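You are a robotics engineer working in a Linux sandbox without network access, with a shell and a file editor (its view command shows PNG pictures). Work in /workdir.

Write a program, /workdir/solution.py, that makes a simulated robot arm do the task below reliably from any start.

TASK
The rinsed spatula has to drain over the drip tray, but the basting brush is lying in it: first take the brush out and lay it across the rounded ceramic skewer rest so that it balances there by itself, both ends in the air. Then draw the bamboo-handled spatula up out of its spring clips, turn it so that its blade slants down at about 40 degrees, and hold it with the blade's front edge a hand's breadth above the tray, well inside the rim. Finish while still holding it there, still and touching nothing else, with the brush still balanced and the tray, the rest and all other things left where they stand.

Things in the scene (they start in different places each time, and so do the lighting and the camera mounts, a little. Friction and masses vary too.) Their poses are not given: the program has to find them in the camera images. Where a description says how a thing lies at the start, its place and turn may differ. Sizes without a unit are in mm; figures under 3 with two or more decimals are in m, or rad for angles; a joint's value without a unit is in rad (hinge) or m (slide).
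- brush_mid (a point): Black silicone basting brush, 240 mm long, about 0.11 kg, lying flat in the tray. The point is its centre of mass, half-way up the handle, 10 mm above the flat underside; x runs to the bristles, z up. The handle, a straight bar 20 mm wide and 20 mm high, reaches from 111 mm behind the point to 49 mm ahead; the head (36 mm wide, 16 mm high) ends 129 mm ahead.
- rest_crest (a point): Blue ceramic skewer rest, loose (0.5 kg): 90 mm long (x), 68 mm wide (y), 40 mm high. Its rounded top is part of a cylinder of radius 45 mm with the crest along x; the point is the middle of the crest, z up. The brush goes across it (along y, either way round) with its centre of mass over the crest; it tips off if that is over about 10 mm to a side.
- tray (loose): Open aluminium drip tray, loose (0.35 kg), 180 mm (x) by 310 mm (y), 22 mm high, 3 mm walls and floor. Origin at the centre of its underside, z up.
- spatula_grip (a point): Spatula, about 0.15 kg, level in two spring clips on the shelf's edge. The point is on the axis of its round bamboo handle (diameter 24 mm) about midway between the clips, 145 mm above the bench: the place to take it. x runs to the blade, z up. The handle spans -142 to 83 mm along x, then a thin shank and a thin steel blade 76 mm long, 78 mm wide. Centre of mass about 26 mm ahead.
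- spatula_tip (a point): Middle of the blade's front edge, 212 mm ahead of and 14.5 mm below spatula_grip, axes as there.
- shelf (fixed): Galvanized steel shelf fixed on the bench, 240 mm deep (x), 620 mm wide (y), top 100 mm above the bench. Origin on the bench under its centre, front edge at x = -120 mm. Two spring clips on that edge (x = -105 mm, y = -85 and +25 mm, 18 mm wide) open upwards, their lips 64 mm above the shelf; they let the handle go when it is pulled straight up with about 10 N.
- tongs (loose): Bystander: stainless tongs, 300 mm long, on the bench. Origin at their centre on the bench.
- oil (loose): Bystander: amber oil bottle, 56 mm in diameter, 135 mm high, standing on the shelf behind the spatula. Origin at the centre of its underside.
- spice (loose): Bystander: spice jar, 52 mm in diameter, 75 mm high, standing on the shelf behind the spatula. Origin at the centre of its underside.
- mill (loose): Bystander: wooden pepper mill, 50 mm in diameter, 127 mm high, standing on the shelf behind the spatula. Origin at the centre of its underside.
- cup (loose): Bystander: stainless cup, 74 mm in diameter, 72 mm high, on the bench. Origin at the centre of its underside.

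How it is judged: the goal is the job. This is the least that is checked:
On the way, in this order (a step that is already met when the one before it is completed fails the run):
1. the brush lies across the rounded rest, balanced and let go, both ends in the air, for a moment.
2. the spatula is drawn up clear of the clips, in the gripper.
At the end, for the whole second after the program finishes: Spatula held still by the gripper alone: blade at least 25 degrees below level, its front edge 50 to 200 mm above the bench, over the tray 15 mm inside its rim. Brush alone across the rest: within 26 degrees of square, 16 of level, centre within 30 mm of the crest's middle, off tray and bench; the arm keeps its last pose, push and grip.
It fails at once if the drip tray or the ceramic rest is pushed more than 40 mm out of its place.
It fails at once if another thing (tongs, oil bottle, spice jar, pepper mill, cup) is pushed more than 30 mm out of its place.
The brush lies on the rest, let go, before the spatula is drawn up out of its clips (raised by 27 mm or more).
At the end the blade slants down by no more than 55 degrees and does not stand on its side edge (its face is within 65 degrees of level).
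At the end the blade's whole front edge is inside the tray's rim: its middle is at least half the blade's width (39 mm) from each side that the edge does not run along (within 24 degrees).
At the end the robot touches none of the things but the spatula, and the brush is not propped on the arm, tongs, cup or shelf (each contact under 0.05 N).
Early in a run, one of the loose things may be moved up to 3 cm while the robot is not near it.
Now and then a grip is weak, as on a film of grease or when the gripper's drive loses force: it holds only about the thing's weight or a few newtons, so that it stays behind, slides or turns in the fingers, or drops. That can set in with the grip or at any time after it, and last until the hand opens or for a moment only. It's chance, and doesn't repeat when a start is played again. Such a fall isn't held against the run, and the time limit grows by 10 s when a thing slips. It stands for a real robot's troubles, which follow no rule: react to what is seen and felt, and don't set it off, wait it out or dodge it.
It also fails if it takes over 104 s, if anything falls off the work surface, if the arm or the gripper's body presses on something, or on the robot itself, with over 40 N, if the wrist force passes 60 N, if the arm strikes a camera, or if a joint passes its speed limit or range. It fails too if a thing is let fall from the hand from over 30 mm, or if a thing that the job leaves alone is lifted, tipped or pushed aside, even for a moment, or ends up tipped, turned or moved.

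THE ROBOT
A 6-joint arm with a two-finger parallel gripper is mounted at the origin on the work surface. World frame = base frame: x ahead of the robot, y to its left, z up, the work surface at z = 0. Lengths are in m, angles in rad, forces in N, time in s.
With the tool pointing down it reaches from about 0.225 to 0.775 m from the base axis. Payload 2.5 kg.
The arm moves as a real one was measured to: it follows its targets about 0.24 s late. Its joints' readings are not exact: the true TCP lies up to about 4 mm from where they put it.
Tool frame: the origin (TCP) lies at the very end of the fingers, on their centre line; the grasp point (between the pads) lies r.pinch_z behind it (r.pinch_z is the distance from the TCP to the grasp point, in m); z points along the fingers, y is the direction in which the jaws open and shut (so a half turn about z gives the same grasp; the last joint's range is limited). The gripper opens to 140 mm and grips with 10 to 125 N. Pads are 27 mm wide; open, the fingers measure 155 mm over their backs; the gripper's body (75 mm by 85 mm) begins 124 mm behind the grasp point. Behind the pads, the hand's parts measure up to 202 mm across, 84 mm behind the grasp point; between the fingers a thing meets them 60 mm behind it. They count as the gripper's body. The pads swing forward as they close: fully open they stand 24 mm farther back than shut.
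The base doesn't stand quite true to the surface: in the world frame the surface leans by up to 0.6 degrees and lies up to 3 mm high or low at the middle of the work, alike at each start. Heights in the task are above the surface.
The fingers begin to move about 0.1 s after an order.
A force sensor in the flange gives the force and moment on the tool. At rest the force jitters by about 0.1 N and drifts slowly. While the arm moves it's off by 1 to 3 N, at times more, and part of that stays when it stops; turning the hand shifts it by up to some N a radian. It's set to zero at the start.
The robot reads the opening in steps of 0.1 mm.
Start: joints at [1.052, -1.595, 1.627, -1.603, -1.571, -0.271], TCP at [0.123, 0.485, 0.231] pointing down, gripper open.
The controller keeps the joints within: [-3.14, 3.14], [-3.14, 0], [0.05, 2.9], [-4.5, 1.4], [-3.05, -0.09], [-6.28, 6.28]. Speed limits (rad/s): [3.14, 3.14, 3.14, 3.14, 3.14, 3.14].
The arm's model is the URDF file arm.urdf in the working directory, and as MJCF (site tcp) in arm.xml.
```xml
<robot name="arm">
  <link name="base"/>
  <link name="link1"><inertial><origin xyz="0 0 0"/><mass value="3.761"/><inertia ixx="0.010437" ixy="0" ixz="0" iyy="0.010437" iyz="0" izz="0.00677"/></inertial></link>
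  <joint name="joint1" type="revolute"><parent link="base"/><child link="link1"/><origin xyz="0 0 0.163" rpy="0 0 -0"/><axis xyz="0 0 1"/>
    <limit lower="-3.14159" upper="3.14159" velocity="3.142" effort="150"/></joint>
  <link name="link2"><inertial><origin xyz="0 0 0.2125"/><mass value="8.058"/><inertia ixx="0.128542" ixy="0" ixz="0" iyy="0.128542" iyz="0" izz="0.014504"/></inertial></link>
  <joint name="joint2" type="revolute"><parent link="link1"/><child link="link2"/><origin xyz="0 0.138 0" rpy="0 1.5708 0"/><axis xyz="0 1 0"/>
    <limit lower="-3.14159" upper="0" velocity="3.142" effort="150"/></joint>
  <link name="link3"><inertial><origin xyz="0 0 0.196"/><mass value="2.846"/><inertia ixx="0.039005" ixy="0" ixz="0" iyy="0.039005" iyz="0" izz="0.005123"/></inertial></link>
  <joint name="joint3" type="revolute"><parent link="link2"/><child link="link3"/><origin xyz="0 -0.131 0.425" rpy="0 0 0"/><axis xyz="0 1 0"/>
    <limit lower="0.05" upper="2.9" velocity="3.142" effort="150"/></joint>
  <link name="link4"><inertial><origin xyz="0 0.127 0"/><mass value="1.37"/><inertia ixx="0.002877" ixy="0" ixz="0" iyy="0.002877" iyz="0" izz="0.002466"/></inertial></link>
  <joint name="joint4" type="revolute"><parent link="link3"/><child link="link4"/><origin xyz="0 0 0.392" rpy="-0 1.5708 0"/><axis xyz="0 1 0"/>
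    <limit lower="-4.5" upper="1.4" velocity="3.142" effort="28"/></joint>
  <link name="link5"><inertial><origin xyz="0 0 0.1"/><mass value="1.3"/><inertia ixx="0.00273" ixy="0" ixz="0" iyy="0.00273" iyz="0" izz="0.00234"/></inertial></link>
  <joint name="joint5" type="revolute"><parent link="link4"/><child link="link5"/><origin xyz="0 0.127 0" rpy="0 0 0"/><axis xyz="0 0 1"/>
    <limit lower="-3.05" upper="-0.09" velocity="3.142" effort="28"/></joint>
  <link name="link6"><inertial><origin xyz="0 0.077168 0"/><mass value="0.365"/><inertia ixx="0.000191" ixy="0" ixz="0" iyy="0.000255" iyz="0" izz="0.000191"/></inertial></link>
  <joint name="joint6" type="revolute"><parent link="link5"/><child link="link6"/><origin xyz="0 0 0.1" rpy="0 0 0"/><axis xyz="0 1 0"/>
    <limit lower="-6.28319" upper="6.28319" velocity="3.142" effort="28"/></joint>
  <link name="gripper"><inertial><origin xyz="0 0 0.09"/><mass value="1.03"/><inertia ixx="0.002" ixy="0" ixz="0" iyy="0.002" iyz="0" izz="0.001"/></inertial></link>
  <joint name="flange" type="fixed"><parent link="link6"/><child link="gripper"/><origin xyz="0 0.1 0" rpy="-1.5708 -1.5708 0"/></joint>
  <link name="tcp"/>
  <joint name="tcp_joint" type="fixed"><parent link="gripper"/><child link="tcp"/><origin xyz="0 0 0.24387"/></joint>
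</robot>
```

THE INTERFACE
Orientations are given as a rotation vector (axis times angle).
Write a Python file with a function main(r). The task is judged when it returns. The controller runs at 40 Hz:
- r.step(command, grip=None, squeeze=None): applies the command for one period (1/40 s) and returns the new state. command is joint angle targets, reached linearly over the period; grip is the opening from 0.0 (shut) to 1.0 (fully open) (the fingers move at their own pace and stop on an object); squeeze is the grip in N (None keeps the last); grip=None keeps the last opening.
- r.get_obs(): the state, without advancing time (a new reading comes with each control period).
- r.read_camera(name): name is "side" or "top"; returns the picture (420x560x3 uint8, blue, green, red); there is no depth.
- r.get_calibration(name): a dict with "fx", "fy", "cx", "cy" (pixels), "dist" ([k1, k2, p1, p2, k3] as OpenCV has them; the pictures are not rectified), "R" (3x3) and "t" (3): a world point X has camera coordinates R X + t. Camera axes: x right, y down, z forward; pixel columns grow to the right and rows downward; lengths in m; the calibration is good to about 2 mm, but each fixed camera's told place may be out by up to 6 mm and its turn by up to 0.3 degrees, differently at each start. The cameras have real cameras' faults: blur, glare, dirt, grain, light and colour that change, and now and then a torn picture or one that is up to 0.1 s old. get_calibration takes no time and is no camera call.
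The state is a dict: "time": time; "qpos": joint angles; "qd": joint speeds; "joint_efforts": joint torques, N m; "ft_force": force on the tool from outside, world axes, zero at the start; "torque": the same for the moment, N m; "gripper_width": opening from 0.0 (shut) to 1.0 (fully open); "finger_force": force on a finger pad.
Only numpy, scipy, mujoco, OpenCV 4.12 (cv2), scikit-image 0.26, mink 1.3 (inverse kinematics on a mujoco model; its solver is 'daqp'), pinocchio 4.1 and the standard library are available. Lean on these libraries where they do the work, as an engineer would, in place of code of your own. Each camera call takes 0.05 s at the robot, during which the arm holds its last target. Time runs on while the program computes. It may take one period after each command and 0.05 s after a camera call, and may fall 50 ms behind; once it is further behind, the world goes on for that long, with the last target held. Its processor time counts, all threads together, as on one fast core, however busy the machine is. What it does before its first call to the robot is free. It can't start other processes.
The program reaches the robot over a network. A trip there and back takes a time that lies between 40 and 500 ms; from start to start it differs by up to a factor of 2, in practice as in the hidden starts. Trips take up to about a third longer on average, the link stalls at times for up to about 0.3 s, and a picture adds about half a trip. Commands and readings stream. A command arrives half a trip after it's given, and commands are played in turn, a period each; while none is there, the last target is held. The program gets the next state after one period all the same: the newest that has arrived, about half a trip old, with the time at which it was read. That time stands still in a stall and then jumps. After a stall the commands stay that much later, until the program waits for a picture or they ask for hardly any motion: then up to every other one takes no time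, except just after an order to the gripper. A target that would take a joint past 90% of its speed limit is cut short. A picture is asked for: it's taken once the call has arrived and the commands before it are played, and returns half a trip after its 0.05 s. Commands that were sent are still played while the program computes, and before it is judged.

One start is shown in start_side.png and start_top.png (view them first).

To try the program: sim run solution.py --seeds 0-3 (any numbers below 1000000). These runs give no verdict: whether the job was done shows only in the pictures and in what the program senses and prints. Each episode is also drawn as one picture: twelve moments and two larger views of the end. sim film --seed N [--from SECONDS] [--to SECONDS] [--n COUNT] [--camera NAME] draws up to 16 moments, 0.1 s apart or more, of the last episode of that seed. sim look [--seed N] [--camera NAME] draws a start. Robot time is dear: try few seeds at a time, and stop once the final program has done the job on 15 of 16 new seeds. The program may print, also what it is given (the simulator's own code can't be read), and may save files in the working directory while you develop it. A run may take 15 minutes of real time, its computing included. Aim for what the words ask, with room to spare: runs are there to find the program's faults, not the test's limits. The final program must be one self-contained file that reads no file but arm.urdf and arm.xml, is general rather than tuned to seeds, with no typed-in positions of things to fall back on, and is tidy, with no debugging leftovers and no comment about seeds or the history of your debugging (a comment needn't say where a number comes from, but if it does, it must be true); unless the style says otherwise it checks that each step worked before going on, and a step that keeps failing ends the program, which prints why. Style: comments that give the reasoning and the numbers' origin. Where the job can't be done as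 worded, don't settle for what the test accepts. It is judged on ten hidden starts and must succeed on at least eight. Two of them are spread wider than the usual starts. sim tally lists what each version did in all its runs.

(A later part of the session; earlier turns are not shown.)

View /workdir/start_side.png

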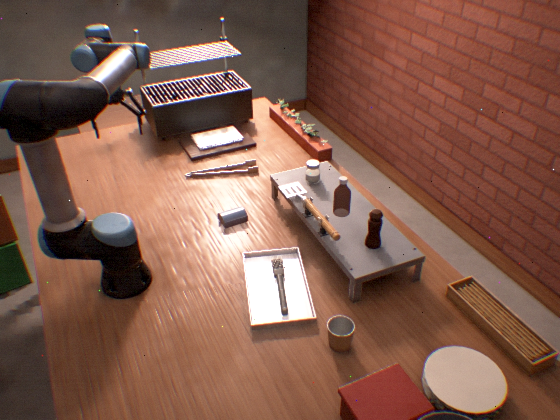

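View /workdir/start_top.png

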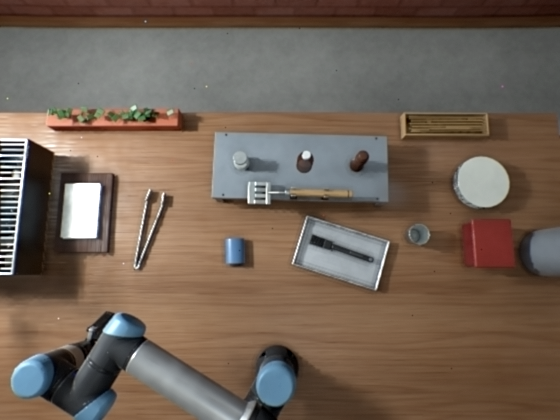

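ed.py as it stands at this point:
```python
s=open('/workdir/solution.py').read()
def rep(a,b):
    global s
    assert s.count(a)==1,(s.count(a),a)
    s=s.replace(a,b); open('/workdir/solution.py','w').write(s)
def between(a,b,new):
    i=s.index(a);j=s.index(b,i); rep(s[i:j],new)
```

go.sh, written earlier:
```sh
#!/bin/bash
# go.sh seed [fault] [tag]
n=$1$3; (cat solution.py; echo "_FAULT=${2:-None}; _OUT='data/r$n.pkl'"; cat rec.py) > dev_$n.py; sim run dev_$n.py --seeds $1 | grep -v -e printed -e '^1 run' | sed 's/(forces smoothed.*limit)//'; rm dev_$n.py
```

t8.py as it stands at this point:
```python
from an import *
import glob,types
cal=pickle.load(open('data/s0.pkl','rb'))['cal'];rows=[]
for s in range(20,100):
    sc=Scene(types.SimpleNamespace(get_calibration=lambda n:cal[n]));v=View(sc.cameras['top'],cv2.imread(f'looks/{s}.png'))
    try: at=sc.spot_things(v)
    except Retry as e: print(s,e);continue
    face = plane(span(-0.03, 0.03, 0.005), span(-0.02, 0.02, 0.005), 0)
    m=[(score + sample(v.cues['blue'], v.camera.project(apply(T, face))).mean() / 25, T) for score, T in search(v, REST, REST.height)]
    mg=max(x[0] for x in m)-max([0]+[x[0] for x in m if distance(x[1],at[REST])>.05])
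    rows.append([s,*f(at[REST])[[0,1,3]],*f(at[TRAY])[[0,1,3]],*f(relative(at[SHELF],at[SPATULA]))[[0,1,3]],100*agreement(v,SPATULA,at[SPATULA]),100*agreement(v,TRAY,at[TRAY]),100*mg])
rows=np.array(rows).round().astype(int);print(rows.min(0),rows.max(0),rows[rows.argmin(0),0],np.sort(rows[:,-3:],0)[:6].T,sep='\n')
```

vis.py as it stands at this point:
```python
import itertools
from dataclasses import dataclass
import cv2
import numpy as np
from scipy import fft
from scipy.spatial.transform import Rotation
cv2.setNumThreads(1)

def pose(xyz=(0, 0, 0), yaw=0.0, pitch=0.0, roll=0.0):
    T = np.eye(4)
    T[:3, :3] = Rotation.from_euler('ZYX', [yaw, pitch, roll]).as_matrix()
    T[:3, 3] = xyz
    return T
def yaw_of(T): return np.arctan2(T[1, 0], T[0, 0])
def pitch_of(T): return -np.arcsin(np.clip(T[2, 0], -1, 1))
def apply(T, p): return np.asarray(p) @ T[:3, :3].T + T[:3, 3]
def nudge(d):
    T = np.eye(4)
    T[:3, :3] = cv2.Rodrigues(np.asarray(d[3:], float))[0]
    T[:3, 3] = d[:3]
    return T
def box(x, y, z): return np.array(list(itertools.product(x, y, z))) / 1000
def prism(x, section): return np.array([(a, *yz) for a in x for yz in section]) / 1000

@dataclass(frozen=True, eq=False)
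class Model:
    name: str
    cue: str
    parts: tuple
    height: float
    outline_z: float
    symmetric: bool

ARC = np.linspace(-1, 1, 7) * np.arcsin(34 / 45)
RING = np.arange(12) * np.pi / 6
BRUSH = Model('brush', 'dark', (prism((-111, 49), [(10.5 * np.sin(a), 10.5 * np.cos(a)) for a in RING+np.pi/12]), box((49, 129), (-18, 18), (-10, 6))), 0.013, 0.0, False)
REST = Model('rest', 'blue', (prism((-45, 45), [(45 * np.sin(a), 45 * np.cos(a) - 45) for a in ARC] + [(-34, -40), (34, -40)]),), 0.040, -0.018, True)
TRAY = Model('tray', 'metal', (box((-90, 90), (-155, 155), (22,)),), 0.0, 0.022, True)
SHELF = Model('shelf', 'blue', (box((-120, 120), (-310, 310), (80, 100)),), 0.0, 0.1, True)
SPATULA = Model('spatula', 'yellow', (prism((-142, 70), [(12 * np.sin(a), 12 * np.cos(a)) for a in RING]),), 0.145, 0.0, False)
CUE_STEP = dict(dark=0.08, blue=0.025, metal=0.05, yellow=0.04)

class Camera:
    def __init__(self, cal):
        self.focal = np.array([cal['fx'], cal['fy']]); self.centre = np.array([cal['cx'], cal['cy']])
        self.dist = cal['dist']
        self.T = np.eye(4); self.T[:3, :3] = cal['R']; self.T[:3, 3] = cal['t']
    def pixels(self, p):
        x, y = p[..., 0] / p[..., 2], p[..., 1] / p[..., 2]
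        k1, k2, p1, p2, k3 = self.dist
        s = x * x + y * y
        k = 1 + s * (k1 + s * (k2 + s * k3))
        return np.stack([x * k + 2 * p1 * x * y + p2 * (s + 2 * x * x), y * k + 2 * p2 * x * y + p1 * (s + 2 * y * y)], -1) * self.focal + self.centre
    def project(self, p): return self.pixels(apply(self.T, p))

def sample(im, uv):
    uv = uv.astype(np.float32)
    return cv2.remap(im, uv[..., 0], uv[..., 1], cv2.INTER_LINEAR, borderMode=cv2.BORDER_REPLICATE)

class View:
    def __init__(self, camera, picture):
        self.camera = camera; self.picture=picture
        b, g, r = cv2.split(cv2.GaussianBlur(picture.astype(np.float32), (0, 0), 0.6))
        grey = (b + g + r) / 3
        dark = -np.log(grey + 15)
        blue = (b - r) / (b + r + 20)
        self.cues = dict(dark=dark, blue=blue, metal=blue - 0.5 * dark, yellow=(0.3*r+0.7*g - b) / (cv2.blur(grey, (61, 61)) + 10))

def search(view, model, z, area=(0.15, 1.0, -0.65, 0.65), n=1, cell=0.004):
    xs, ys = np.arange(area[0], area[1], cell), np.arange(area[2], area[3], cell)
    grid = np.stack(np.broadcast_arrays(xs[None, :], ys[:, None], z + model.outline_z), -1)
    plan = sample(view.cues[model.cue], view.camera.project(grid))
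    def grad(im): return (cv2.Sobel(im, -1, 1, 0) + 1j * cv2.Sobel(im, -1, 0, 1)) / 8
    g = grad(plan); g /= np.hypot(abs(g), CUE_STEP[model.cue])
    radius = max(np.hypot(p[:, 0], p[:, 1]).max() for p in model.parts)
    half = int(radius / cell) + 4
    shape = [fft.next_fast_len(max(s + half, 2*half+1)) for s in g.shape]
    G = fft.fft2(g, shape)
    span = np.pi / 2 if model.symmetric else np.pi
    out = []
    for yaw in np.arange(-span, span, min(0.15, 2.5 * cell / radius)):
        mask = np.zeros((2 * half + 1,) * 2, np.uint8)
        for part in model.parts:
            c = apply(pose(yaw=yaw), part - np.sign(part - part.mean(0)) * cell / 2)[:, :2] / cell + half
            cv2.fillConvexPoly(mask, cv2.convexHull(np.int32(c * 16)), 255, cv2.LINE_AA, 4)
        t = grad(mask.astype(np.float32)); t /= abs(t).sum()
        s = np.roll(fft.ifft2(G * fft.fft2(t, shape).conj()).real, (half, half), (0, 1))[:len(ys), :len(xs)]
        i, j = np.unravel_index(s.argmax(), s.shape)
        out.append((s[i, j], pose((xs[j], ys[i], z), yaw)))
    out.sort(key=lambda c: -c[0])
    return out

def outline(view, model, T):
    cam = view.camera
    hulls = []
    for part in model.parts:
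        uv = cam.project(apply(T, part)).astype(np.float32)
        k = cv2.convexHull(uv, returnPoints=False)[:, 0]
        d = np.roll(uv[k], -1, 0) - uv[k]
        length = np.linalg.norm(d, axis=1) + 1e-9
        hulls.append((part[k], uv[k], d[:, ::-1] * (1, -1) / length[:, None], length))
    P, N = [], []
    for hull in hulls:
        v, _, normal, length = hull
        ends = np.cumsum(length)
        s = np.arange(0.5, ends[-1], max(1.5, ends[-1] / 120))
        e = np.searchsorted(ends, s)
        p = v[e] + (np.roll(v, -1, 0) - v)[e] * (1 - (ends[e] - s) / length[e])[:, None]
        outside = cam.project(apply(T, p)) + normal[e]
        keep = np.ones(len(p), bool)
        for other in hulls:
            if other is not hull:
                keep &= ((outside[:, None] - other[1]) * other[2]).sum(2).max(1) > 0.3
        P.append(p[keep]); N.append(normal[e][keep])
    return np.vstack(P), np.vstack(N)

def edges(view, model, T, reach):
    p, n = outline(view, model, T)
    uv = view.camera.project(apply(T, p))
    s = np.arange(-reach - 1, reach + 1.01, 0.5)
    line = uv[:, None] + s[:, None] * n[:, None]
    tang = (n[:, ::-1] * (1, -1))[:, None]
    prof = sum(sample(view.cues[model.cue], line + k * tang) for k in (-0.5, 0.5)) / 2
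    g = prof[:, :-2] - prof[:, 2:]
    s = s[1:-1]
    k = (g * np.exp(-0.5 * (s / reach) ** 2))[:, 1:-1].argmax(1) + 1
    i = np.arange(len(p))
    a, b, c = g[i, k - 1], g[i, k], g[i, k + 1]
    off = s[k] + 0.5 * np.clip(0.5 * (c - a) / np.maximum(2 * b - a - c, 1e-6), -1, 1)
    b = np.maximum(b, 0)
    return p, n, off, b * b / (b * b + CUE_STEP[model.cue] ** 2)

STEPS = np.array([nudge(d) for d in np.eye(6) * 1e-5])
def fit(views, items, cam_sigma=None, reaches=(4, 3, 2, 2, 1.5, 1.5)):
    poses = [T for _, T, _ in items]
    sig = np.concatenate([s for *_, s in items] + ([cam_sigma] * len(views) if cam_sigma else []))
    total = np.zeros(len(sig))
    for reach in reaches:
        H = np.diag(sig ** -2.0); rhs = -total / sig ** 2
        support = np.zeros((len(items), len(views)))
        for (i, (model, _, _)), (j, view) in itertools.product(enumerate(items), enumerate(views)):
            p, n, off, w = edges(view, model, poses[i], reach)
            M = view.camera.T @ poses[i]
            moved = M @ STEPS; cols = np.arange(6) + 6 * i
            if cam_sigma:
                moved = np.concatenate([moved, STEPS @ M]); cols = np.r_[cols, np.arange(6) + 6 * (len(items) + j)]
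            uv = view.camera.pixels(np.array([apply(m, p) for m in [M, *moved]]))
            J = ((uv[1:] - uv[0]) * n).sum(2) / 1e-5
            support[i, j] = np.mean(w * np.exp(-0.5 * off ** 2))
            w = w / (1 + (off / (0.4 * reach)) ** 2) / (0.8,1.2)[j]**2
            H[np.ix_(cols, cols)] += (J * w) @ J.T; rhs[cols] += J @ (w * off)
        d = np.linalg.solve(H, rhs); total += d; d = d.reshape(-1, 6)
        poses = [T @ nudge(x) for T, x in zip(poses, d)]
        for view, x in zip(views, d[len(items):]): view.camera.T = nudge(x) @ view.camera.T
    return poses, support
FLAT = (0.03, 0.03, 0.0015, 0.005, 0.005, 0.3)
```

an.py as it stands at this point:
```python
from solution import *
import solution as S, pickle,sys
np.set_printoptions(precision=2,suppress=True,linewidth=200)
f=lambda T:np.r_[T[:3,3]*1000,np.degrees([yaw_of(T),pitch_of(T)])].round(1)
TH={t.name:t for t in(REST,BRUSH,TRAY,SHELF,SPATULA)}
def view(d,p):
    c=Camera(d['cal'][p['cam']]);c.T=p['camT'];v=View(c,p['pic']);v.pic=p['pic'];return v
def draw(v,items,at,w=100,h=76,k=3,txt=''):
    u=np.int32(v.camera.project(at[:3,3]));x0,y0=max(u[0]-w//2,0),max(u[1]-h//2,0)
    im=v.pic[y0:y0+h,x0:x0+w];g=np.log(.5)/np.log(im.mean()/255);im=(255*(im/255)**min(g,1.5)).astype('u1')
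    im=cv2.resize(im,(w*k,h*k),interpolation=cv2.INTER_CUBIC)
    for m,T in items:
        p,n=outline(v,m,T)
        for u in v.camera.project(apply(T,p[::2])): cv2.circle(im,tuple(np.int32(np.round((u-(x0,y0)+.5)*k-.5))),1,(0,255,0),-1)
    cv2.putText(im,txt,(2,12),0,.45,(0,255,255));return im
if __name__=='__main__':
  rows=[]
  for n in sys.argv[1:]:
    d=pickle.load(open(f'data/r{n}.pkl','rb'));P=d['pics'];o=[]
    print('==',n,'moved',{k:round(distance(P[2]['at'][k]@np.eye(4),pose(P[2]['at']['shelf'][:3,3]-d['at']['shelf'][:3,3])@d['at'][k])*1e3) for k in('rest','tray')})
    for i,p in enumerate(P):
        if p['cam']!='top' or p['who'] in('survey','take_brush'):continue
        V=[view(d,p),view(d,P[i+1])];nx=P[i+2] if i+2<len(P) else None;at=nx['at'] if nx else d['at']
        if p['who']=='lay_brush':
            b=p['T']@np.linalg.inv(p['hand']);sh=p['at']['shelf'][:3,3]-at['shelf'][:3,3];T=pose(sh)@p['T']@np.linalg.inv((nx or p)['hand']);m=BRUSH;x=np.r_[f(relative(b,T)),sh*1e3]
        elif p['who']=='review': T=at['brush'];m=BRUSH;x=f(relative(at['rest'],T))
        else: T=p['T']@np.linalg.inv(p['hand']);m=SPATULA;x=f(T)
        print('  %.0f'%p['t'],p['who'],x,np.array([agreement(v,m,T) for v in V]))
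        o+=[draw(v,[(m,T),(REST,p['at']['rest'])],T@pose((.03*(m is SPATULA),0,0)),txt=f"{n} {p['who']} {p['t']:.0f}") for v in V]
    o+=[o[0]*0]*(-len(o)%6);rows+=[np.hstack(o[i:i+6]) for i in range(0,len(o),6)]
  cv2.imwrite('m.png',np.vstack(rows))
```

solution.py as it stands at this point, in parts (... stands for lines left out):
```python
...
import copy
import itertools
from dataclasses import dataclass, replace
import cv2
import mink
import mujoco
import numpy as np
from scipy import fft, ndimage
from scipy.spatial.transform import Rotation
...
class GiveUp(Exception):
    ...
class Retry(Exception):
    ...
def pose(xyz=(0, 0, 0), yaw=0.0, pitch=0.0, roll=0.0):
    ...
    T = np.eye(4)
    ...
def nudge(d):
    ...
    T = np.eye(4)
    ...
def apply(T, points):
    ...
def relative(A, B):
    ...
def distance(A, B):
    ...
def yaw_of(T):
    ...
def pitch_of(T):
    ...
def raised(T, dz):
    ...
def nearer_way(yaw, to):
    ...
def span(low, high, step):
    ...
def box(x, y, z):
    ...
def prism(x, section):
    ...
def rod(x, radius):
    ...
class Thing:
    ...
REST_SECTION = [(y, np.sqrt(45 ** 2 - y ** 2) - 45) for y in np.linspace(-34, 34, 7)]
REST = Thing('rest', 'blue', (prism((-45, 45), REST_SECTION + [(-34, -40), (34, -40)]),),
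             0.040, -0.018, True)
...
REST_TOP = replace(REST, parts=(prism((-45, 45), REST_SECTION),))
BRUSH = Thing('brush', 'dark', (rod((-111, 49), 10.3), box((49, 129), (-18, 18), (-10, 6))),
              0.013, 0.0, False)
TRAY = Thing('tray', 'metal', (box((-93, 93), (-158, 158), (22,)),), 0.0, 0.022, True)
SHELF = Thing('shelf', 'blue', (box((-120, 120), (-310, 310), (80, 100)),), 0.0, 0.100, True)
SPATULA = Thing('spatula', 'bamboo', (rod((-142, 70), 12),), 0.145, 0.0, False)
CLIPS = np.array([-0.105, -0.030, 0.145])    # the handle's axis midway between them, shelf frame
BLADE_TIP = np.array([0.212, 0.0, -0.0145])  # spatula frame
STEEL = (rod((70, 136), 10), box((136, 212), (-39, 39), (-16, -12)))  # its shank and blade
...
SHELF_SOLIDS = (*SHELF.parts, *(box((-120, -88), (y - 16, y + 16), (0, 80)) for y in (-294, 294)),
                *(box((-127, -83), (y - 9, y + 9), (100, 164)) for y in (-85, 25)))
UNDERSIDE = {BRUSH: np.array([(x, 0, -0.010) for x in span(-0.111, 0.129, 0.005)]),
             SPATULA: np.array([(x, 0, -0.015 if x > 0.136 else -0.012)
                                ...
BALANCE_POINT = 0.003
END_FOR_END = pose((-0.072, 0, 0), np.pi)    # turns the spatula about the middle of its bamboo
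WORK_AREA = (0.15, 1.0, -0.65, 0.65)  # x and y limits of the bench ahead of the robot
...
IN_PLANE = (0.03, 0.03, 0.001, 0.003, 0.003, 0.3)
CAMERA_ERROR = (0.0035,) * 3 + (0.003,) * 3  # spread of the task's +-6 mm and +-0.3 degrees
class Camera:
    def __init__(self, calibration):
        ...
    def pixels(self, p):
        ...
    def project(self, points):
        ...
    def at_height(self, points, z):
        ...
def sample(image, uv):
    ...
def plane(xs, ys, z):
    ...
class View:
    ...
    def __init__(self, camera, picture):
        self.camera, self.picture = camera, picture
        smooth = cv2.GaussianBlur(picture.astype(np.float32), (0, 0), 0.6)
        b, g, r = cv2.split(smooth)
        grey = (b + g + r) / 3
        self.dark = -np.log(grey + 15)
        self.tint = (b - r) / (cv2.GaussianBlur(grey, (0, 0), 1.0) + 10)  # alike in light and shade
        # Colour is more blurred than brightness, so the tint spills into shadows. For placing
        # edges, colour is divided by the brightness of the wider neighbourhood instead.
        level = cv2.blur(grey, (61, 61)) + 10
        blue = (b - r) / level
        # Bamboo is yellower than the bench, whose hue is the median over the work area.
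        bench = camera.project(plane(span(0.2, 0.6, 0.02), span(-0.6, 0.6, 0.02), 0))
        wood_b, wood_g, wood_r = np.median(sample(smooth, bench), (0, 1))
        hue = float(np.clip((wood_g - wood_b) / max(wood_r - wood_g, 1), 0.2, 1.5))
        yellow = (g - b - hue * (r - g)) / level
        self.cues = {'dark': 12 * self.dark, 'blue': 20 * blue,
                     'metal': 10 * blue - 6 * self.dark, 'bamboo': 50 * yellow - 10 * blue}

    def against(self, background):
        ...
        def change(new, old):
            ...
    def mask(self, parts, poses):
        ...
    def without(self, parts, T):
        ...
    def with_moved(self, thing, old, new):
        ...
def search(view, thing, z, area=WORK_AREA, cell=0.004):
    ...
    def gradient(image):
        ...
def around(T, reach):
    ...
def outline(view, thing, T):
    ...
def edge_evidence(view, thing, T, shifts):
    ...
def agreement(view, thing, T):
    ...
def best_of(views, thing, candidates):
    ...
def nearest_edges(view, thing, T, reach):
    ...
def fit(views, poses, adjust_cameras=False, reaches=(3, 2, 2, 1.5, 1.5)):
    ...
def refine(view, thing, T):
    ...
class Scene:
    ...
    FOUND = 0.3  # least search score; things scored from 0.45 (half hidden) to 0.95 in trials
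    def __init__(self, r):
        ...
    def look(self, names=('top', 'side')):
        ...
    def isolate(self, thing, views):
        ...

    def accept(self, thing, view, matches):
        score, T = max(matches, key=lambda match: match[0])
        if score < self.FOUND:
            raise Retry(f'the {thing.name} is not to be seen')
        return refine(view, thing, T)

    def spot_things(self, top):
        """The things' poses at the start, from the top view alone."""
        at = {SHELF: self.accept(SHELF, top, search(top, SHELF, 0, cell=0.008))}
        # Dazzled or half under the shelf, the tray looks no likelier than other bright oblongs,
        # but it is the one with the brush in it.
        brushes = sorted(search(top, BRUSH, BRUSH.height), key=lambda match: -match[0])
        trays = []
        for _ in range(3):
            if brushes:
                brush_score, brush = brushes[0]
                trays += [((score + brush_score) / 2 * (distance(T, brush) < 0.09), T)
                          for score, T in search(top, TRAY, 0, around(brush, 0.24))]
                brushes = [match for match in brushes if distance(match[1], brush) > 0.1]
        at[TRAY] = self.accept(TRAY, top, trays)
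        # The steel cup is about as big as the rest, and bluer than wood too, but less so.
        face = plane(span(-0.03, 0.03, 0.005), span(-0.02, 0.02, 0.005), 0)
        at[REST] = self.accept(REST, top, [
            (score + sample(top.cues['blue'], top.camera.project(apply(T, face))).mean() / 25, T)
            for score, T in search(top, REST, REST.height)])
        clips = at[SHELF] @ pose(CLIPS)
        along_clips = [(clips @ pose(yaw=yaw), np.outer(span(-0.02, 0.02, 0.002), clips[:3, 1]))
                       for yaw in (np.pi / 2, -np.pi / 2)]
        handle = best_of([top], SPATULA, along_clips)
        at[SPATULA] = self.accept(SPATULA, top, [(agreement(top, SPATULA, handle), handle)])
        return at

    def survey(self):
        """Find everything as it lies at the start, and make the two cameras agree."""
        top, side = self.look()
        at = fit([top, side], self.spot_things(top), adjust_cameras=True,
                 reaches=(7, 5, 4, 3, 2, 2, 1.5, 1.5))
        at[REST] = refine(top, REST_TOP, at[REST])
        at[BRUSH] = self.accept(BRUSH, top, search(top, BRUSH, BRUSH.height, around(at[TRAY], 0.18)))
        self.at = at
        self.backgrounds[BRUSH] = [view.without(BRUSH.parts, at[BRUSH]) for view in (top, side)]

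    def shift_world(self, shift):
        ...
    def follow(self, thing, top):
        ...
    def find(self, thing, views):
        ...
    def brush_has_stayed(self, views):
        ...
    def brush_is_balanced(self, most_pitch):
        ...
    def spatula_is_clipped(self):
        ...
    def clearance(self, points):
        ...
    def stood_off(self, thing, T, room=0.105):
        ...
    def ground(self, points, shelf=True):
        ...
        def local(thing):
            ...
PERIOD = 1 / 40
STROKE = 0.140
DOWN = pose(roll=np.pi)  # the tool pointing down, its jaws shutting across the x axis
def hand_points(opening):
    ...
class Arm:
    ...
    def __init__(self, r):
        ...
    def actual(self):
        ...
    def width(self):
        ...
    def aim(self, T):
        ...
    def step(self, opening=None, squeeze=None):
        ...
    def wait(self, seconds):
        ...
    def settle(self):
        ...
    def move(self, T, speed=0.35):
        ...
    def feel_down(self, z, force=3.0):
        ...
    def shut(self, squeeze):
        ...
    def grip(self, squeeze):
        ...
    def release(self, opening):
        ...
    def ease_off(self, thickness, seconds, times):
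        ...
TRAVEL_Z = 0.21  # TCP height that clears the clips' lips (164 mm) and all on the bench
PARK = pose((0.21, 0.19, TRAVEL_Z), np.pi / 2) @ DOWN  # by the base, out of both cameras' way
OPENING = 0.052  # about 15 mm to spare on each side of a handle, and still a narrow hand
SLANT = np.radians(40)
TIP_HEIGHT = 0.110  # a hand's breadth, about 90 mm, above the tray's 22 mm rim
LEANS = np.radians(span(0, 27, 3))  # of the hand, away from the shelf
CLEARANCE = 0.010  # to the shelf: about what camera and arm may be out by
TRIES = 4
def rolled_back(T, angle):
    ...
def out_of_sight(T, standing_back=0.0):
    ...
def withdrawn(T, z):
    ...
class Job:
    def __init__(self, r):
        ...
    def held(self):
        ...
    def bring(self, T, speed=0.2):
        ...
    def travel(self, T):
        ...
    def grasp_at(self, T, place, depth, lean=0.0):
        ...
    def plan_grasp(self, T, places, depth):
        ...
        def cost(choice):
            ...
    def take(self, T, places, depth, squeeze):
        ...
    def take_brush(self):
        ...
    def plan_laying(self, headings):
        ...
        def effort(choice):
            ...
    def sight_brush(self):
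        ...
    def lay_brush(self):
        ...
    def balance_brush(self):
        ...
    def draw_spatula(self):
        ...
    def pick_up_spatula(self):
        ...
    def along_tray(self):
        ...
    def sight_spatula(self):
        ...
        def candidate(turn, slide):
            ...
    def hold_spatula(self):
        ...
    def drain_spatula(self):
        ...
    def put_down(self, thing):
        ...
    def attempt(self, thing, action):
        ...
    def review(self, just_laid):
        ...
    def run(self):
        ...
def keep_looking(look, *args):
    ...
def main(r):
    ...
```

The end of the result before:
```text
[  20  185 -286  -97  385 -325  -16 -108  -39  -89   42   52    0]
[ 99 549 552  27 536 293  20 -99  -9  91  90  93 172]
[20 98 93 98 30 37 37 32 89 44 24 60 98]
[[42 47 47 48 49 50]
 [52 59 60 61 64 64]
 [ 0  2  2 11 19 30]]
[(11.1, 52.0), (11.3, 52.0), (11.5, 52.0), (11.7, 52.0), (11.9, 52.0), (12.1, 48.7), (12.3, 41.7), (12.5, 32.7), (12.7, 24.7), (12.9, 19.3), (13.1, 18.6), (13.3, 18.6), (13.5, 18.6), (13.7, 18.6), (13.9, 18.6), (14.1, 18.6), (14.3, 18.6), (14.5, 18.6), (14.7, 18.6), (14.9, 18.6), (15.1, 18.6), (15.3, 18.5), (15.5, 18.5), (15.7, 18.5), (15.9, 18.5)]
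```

```bash
cd /workdir; python3 - <<'E'
from ed import *
rep("""        # The steel cup is about as big as the rest, and bluer than wood too, but less so.
""","""        # The steel cup is about as big as the rest, and bluer than wood too, but less so. The
        # arm's joint caps are as blue, but at the start they show at x < 0.25 m.
""")
rep("search(top, REST, REST.height)]","search(top, REST, REST.height, (0.25, *WORK_AREA[1:]))]")
between("        along_clips = [","        at[SPATULA] = self.accept","""        shifts = plane(span(-0.008, 0.008, 0.002), span(-0.02, 0.02, 0.002), 0).reshape(-1, 3)
        handle = best_of([top], SPATULA, [(clips @ pose(yaw=yaw), shifts @ clips[:3, :3].T)
                                          for yaw in (np.pi / 2, -np.pi / 2)])
""")
E
sed -i 's/search(v, REST, REST.height)/search(v, REST, REST.height,(.25,1,-.65,.65))/' t8.py; echo "print(rows[np.argsort(rows[:,-1])[:4]],rows[np.argsort(-rows[:,8])[:6]],sep='\n')" >> t8.py; python3 t8.py
```

```text
[  20  382 -286  -32  385 -325  -16 -110  -40  -89   42   52    2]
[ 99 549 276  27 536 293  20 -99  -9  91  90  93 172]
[20 30 93 67 30 37 37 65 89 44 24 60 39]
[[42 46 47 49 49 49]
 [52 59 60 61 64 64]
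 [ 2 19 30 33 34 35]]
[[  39  472 -135   12  402  258   12 -104  -28   90   50   88    2]
 [  72  408  222    8  399 -222   -4 -101  -25   90   89   78   19]
 [  78  474  136  -16  486 -260  -16 -108  -29   89   72   84   30]
 [  54  549 -132   25  494  253    4 -106  -34   89   88   70   33]]
[[  55  421 -167   12  430  219   18 -102   -9   89   55   89  144]
 [  50  436  209    2  454 -179    2 -105  -13   89   64   80   59]
 [  44  401  250   -2  513 -242    9 -102  -18  -89   61   88   40]
 [  47  428  224    8  415 -243   -4 -107  -19  -89   64   88   57]
 [  73  469 -248  -18  452  116   -5 -103  -19   90   87   88   62]
 [  88  526  165    2  468 -289   -5 -104  -20   90   75   87   46]]
```

```bash
cd /workdir; python3 - <<'E'
from ed import *
between("        # Bamboo is yellower","        self.cues = {","        yellow = (0.3 * r + 0.7 * g - b) / level\n")
rep("50 * yellow - 10 * blue","25 * yellow")
rep("""        smooth = cv2.GaussianBlur(picture.astype(np.float32), (0, 0), 0.6)
        b, g, r = cv2.split(smooth)""","""        b, g, r = cv2.split(cv2.GaussianBlur(picture.astype(np.float32), (0, 0), 0.6))""")
import cv2,numpy as np
I=[cv2.putText(cv2.resize(cv2.imread(f'looks/{s}.png')[110:310,110:450],(612,360),interpolation=2),str(s),(3,20),0,.7,(0,255,255),2) for s in(44,47,55,50,39,72)]
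cv2.imwrite('m.png',np.vstack([np.hstack(I[:3]),np.hstack(I[3:])]))
E
python3 t8.py
```

View /workdir/m.png

```text
[  20  382 -286  -32  385 -325  -16 -108  -37   90   67   52    2]
[ 99 549 276  27 536 293  20 -98 -19  90  87  93 172]
[20 30 93 67 30 37 37 76 26 20 39 60 39]
[[67 73 74 79 79 80]
 [52 59 60 61 64 64]
 [ 2 19 30 33 34 35]]
[[  39  472 -135   12  402  258   12 -101  -29   90   67   88    2]
 [  72  408  222    8  399 -222   -4 -101  -26   90   74   78   19]
 [  78  474  136  -16  486 -260  -16 -108  -29   90   83   84   30]
 [  54  549 -132   25  494  253    4 -105  -34   90   81   70   33]]
[[  73  469 -248  -18  452  116   -5 -102  -19   90   83   88   62]
 [  49  499  141   -4  421 -255    7 -101  -21   90   85   92   42]
 [  77  414  139    6  438 -242   -6 -102  -21   90   81   87   53]
 [  40  465 -242  -16  422  195   -7 -102  -21   90   84   89  135]
 [  91  428 -244   14  506  235   10 -107  -21   90   83   71   63]
 [  80  484  140   -1  526 -246   15 -104  -22   90   83   64   52]]
```

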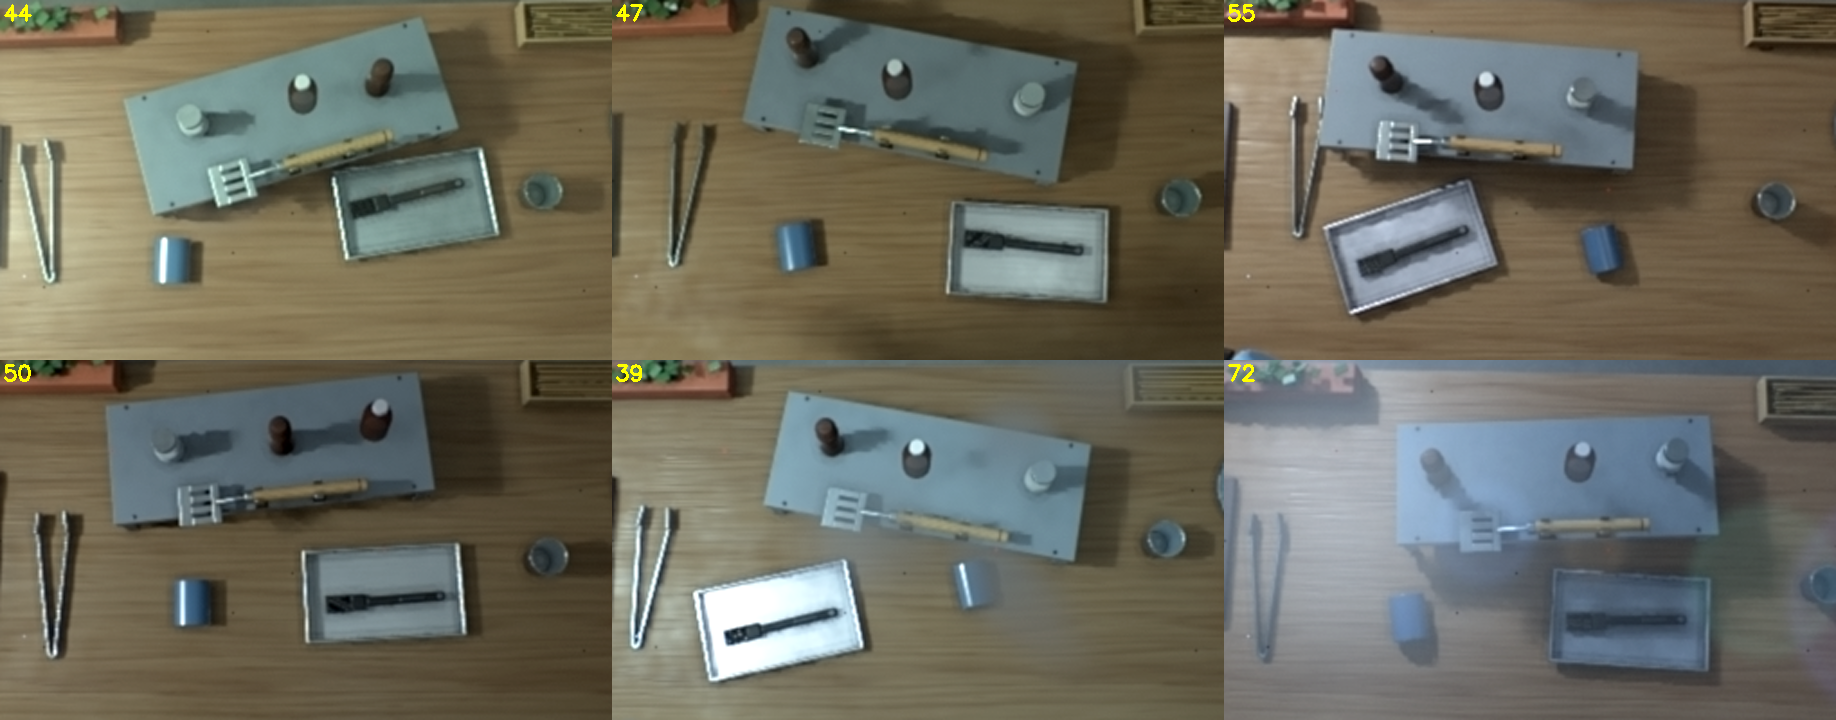

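```bash
cd /workdir; python3 - <<'E'
from ed import *
between("        # The steel cup is about","        clips = at[SHELF]",'''        # From above the steel cup looks much like the rest, so blueness and the side camera, good
        # to 15 mm as yet, have a say. The arm's blue caps show at x < 0.25 m at the start.
        face = plane(span(-0.03, 0.03, 0.005), span(-0.02, 0.02, 0.005), 0)
        doubt = plane(span(-0.015, 0.015, 0.003), span(-0.024, 0.024, 0.006), 0).reshape(-1, 3)
        at[REST] = self.accept(REST, top, [
            (score + sample(top.cues['blue'], top.camera.project(apply(T, face))).mean() / 25
             + edge_evidence(side, REST, T, doubt)[0].mean(1).max(), T)
            for score, T in search(top, REST, REST.height, (0.25, *WORK_AREA[1:]))])
''')
rep("def spot_things(self, top):","def spot_things(self, top, side):");rep("The things' poses at the start, from the top view alone.","Rough poses of the shelf, tray, rest and spatula at the start.")
rep("self.spot_things(top)","self.spot_things(top, side)")
rep("""so blueness and the side camera, good
        # to 15 mm as yet, have a say.""","""so blueness and the side camera (not
        # yet aligned) have a say.""")
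E
sed -i "s/for i,p in enumerate(P):/for i,p in enumerate(P[:-1]):/" an.py
for s in 21 54 60 90; do TMAX=60 ./go.sh $s; done; python3 an.py 21 54 60 90
```

View /workdir/m.png

```text
seed 21: ran (48.1 s, 1.85 s of it while the program computed)
  peaks : {'wrist_N': 12.66, 'joint_speed': 0.37}
    [0 take_brush] [13 lay_brush] [27 review] [31 draw_spatula] [45 sight_spatula] DONE
seed 21 drawn, picture: /workdir/pics/film_41_21.png
seed 54: ran (49.5 s, 1.78 s of it while the program computed)
  peaks : {'wrist_N': 12.61, 'joint_speed': 0.44}
    [0 take_brush] [16 lay_brush] [28 review] [32 draw_spatula] [46 sight_spatula] DONE
seed 54 drawn, picture: /workdir/pics/film_42_54.png
seed 60: ran (47.38 s, 1.78 s of it while the program computed)
  peaks : {'wrist_N': 15.88, 'joint_speed': 0.54}
    [0 take_brush] [18 lay_brush] [28 review] [31 draw_spatula] [44 sight_spatula] DONE
seed 60 drawn, picture: /workdir/pics/film_43_60.png
seed 90: ran (49.23 s, 1.77 s of it while the program computed)
  peaks : {'wrist_N': 14.07, 'joint_speed': 0.45}
    [0 take_brush] [16 lay_brush] [30 review] [34 draw_spatula] [46 sight_spatula] DONE
seed 90 drawn, picture: /workdir/pics/film_44_90.png
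== 21 moved {'rest': 0, 'tray': 0}
  18 lay_brush [-3.3   0.2   0.1   0.   -0.   -0.21  0.    0.  ] [0.78 0.03]
  31 review [-15.4  -5.1  10.8  78.1   5.2] [0.7  0.63]
  45 sight_spatula [453.8 108.6 257.4  81.9  40. ] [0.24 0.01]
== 54 moved {'rest': 0, 'tray': 0}
  20 lay_brush [-1.1   2.5   1.4   0.   -0.   -2.58 -1.26  0.  ] [0.78 0.39]
  32 review [-14.6  -5.3  10.8  89.9   2.6] [0.42 0.45]
  47 sight_spatula [488.8 105.6 257.4  93.2  40. ] [ 0.34 -0.08]
== 60 moved {'rest': 0, 'tray': 0}
  22 lay_brush [ 1.2  -6.6  -3.8  -0.    0.    7.05 -2.92  0.  ] [0.69 0.28]
  31 review [-7.7  3.5  9.7 90.9  6.9] [0.51 0.35]
  45 sight_spatula [ 508.2 -358.9  257.4  101.3   40. ] [0.68 0.58]
== 90 moved {'rest': 0, 'tray': 0}
  20 lay_brush [ 0.7   0.5   0.3   0.   -0.   -0.59 -0.02  0.  ] [0.78 0.11]
  34 review [ 0.  -3.8 10.7 89.9  5.2] [0.63 0.62]
  46 sight_spatula [483.5  -8.9 257.4  89.2  40. ] [0.38 0.66]
```

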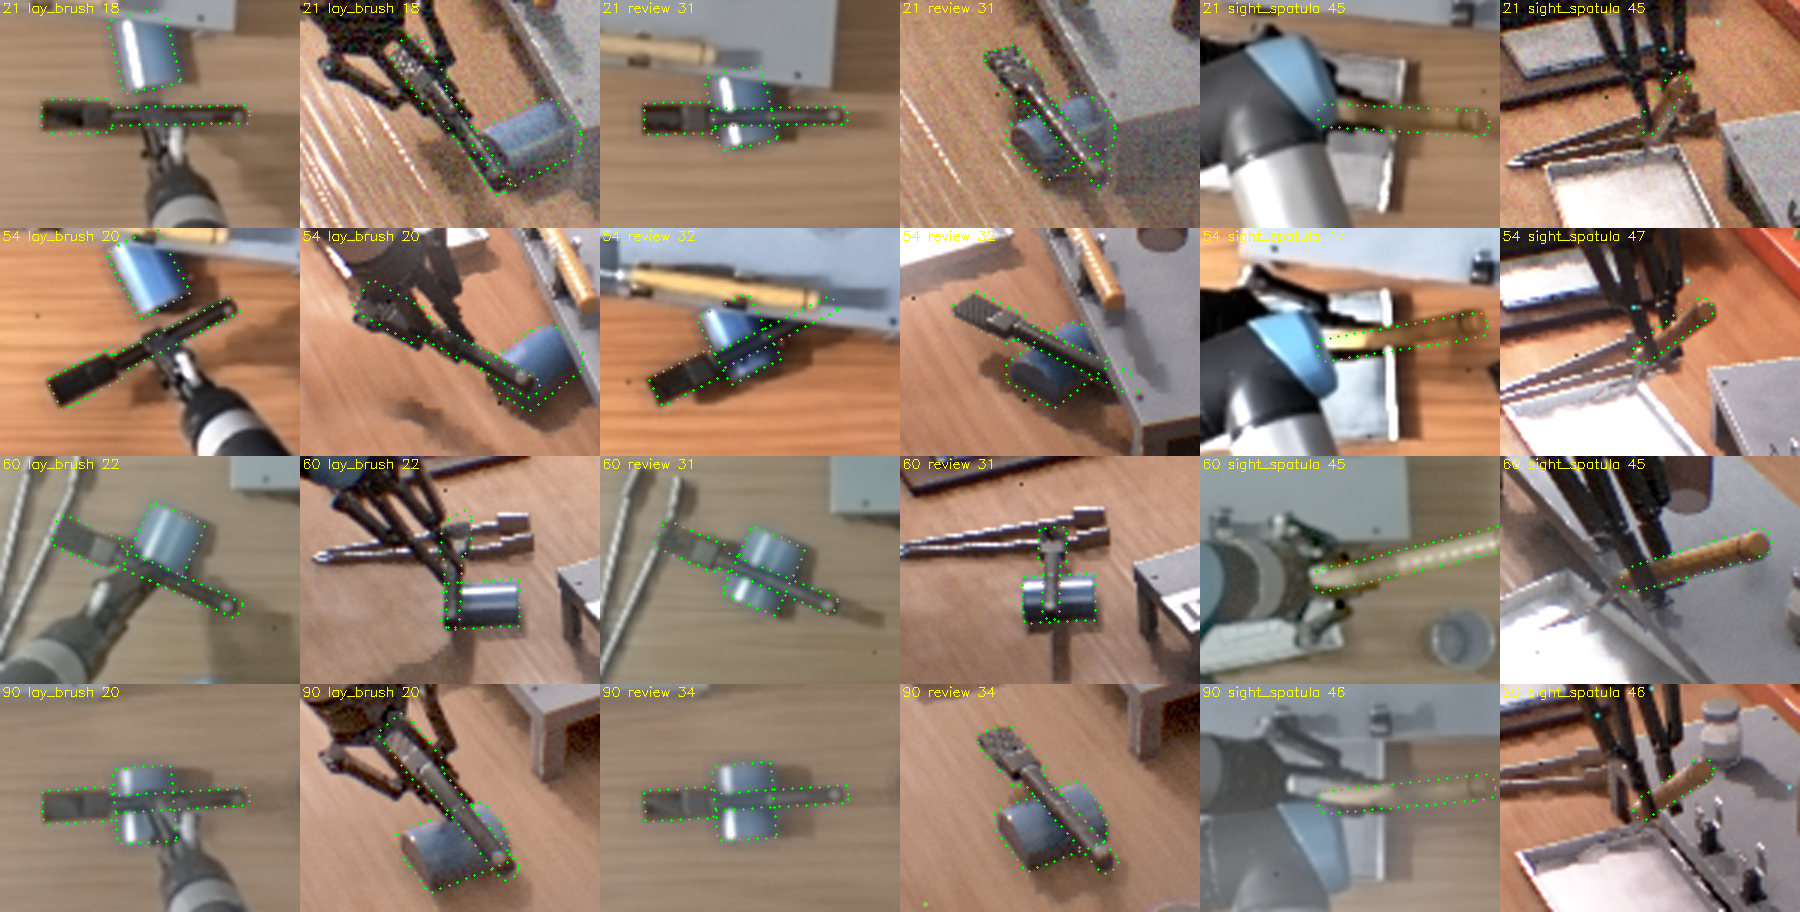

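```bash
cd /workdir; cat > t9.py <<'E'
from an import *
import subprocess,os
rows=[]
for n in sys.argv[1:]:
    d=pickle.load(open(f'data/r{n}.pkl','rb'));L=d['log'];t0=[p['t'] for p in d['pics'] if p['who']=='lay_brush'][-1]
    t=[l['time'] for l in L if l['time']>t0 and l['finger_force']<.3][0];C=[]
    u=Camera(d['cal']['side']).project(d['at']['rest'][:3,3]);x,y=np.int32((u-(287,214))*(.92,.92)+(300,225))
    for a,b in((t-.3,t+.3),(t+.7,t+1.9),(t+4,t+4.2),(t+4.4,t+7)):
        p=subprocess.run(f'sim film --seed {n} --from {a:.2f} --to {b:.2f} --n 2 --camera side',shell=True,capture_output=True,text=True).stdout.split()[-1]
        im=cv2.imread(p);os.remove(p);C+=[cv2.resize(im[y-32:y+32,j*600+x-24:j*600+x+24],None,fx=5,fy=5,interpolation=2) for j in (0,1)]
    r=np.hstack(C);r[::40,::4]=(0,255,0);rows.append(r)
cv2.imwrite('m.png',np.vstack(rows))
E
python3 t9.py 90 60 21 20
```

View /workdir/m.png

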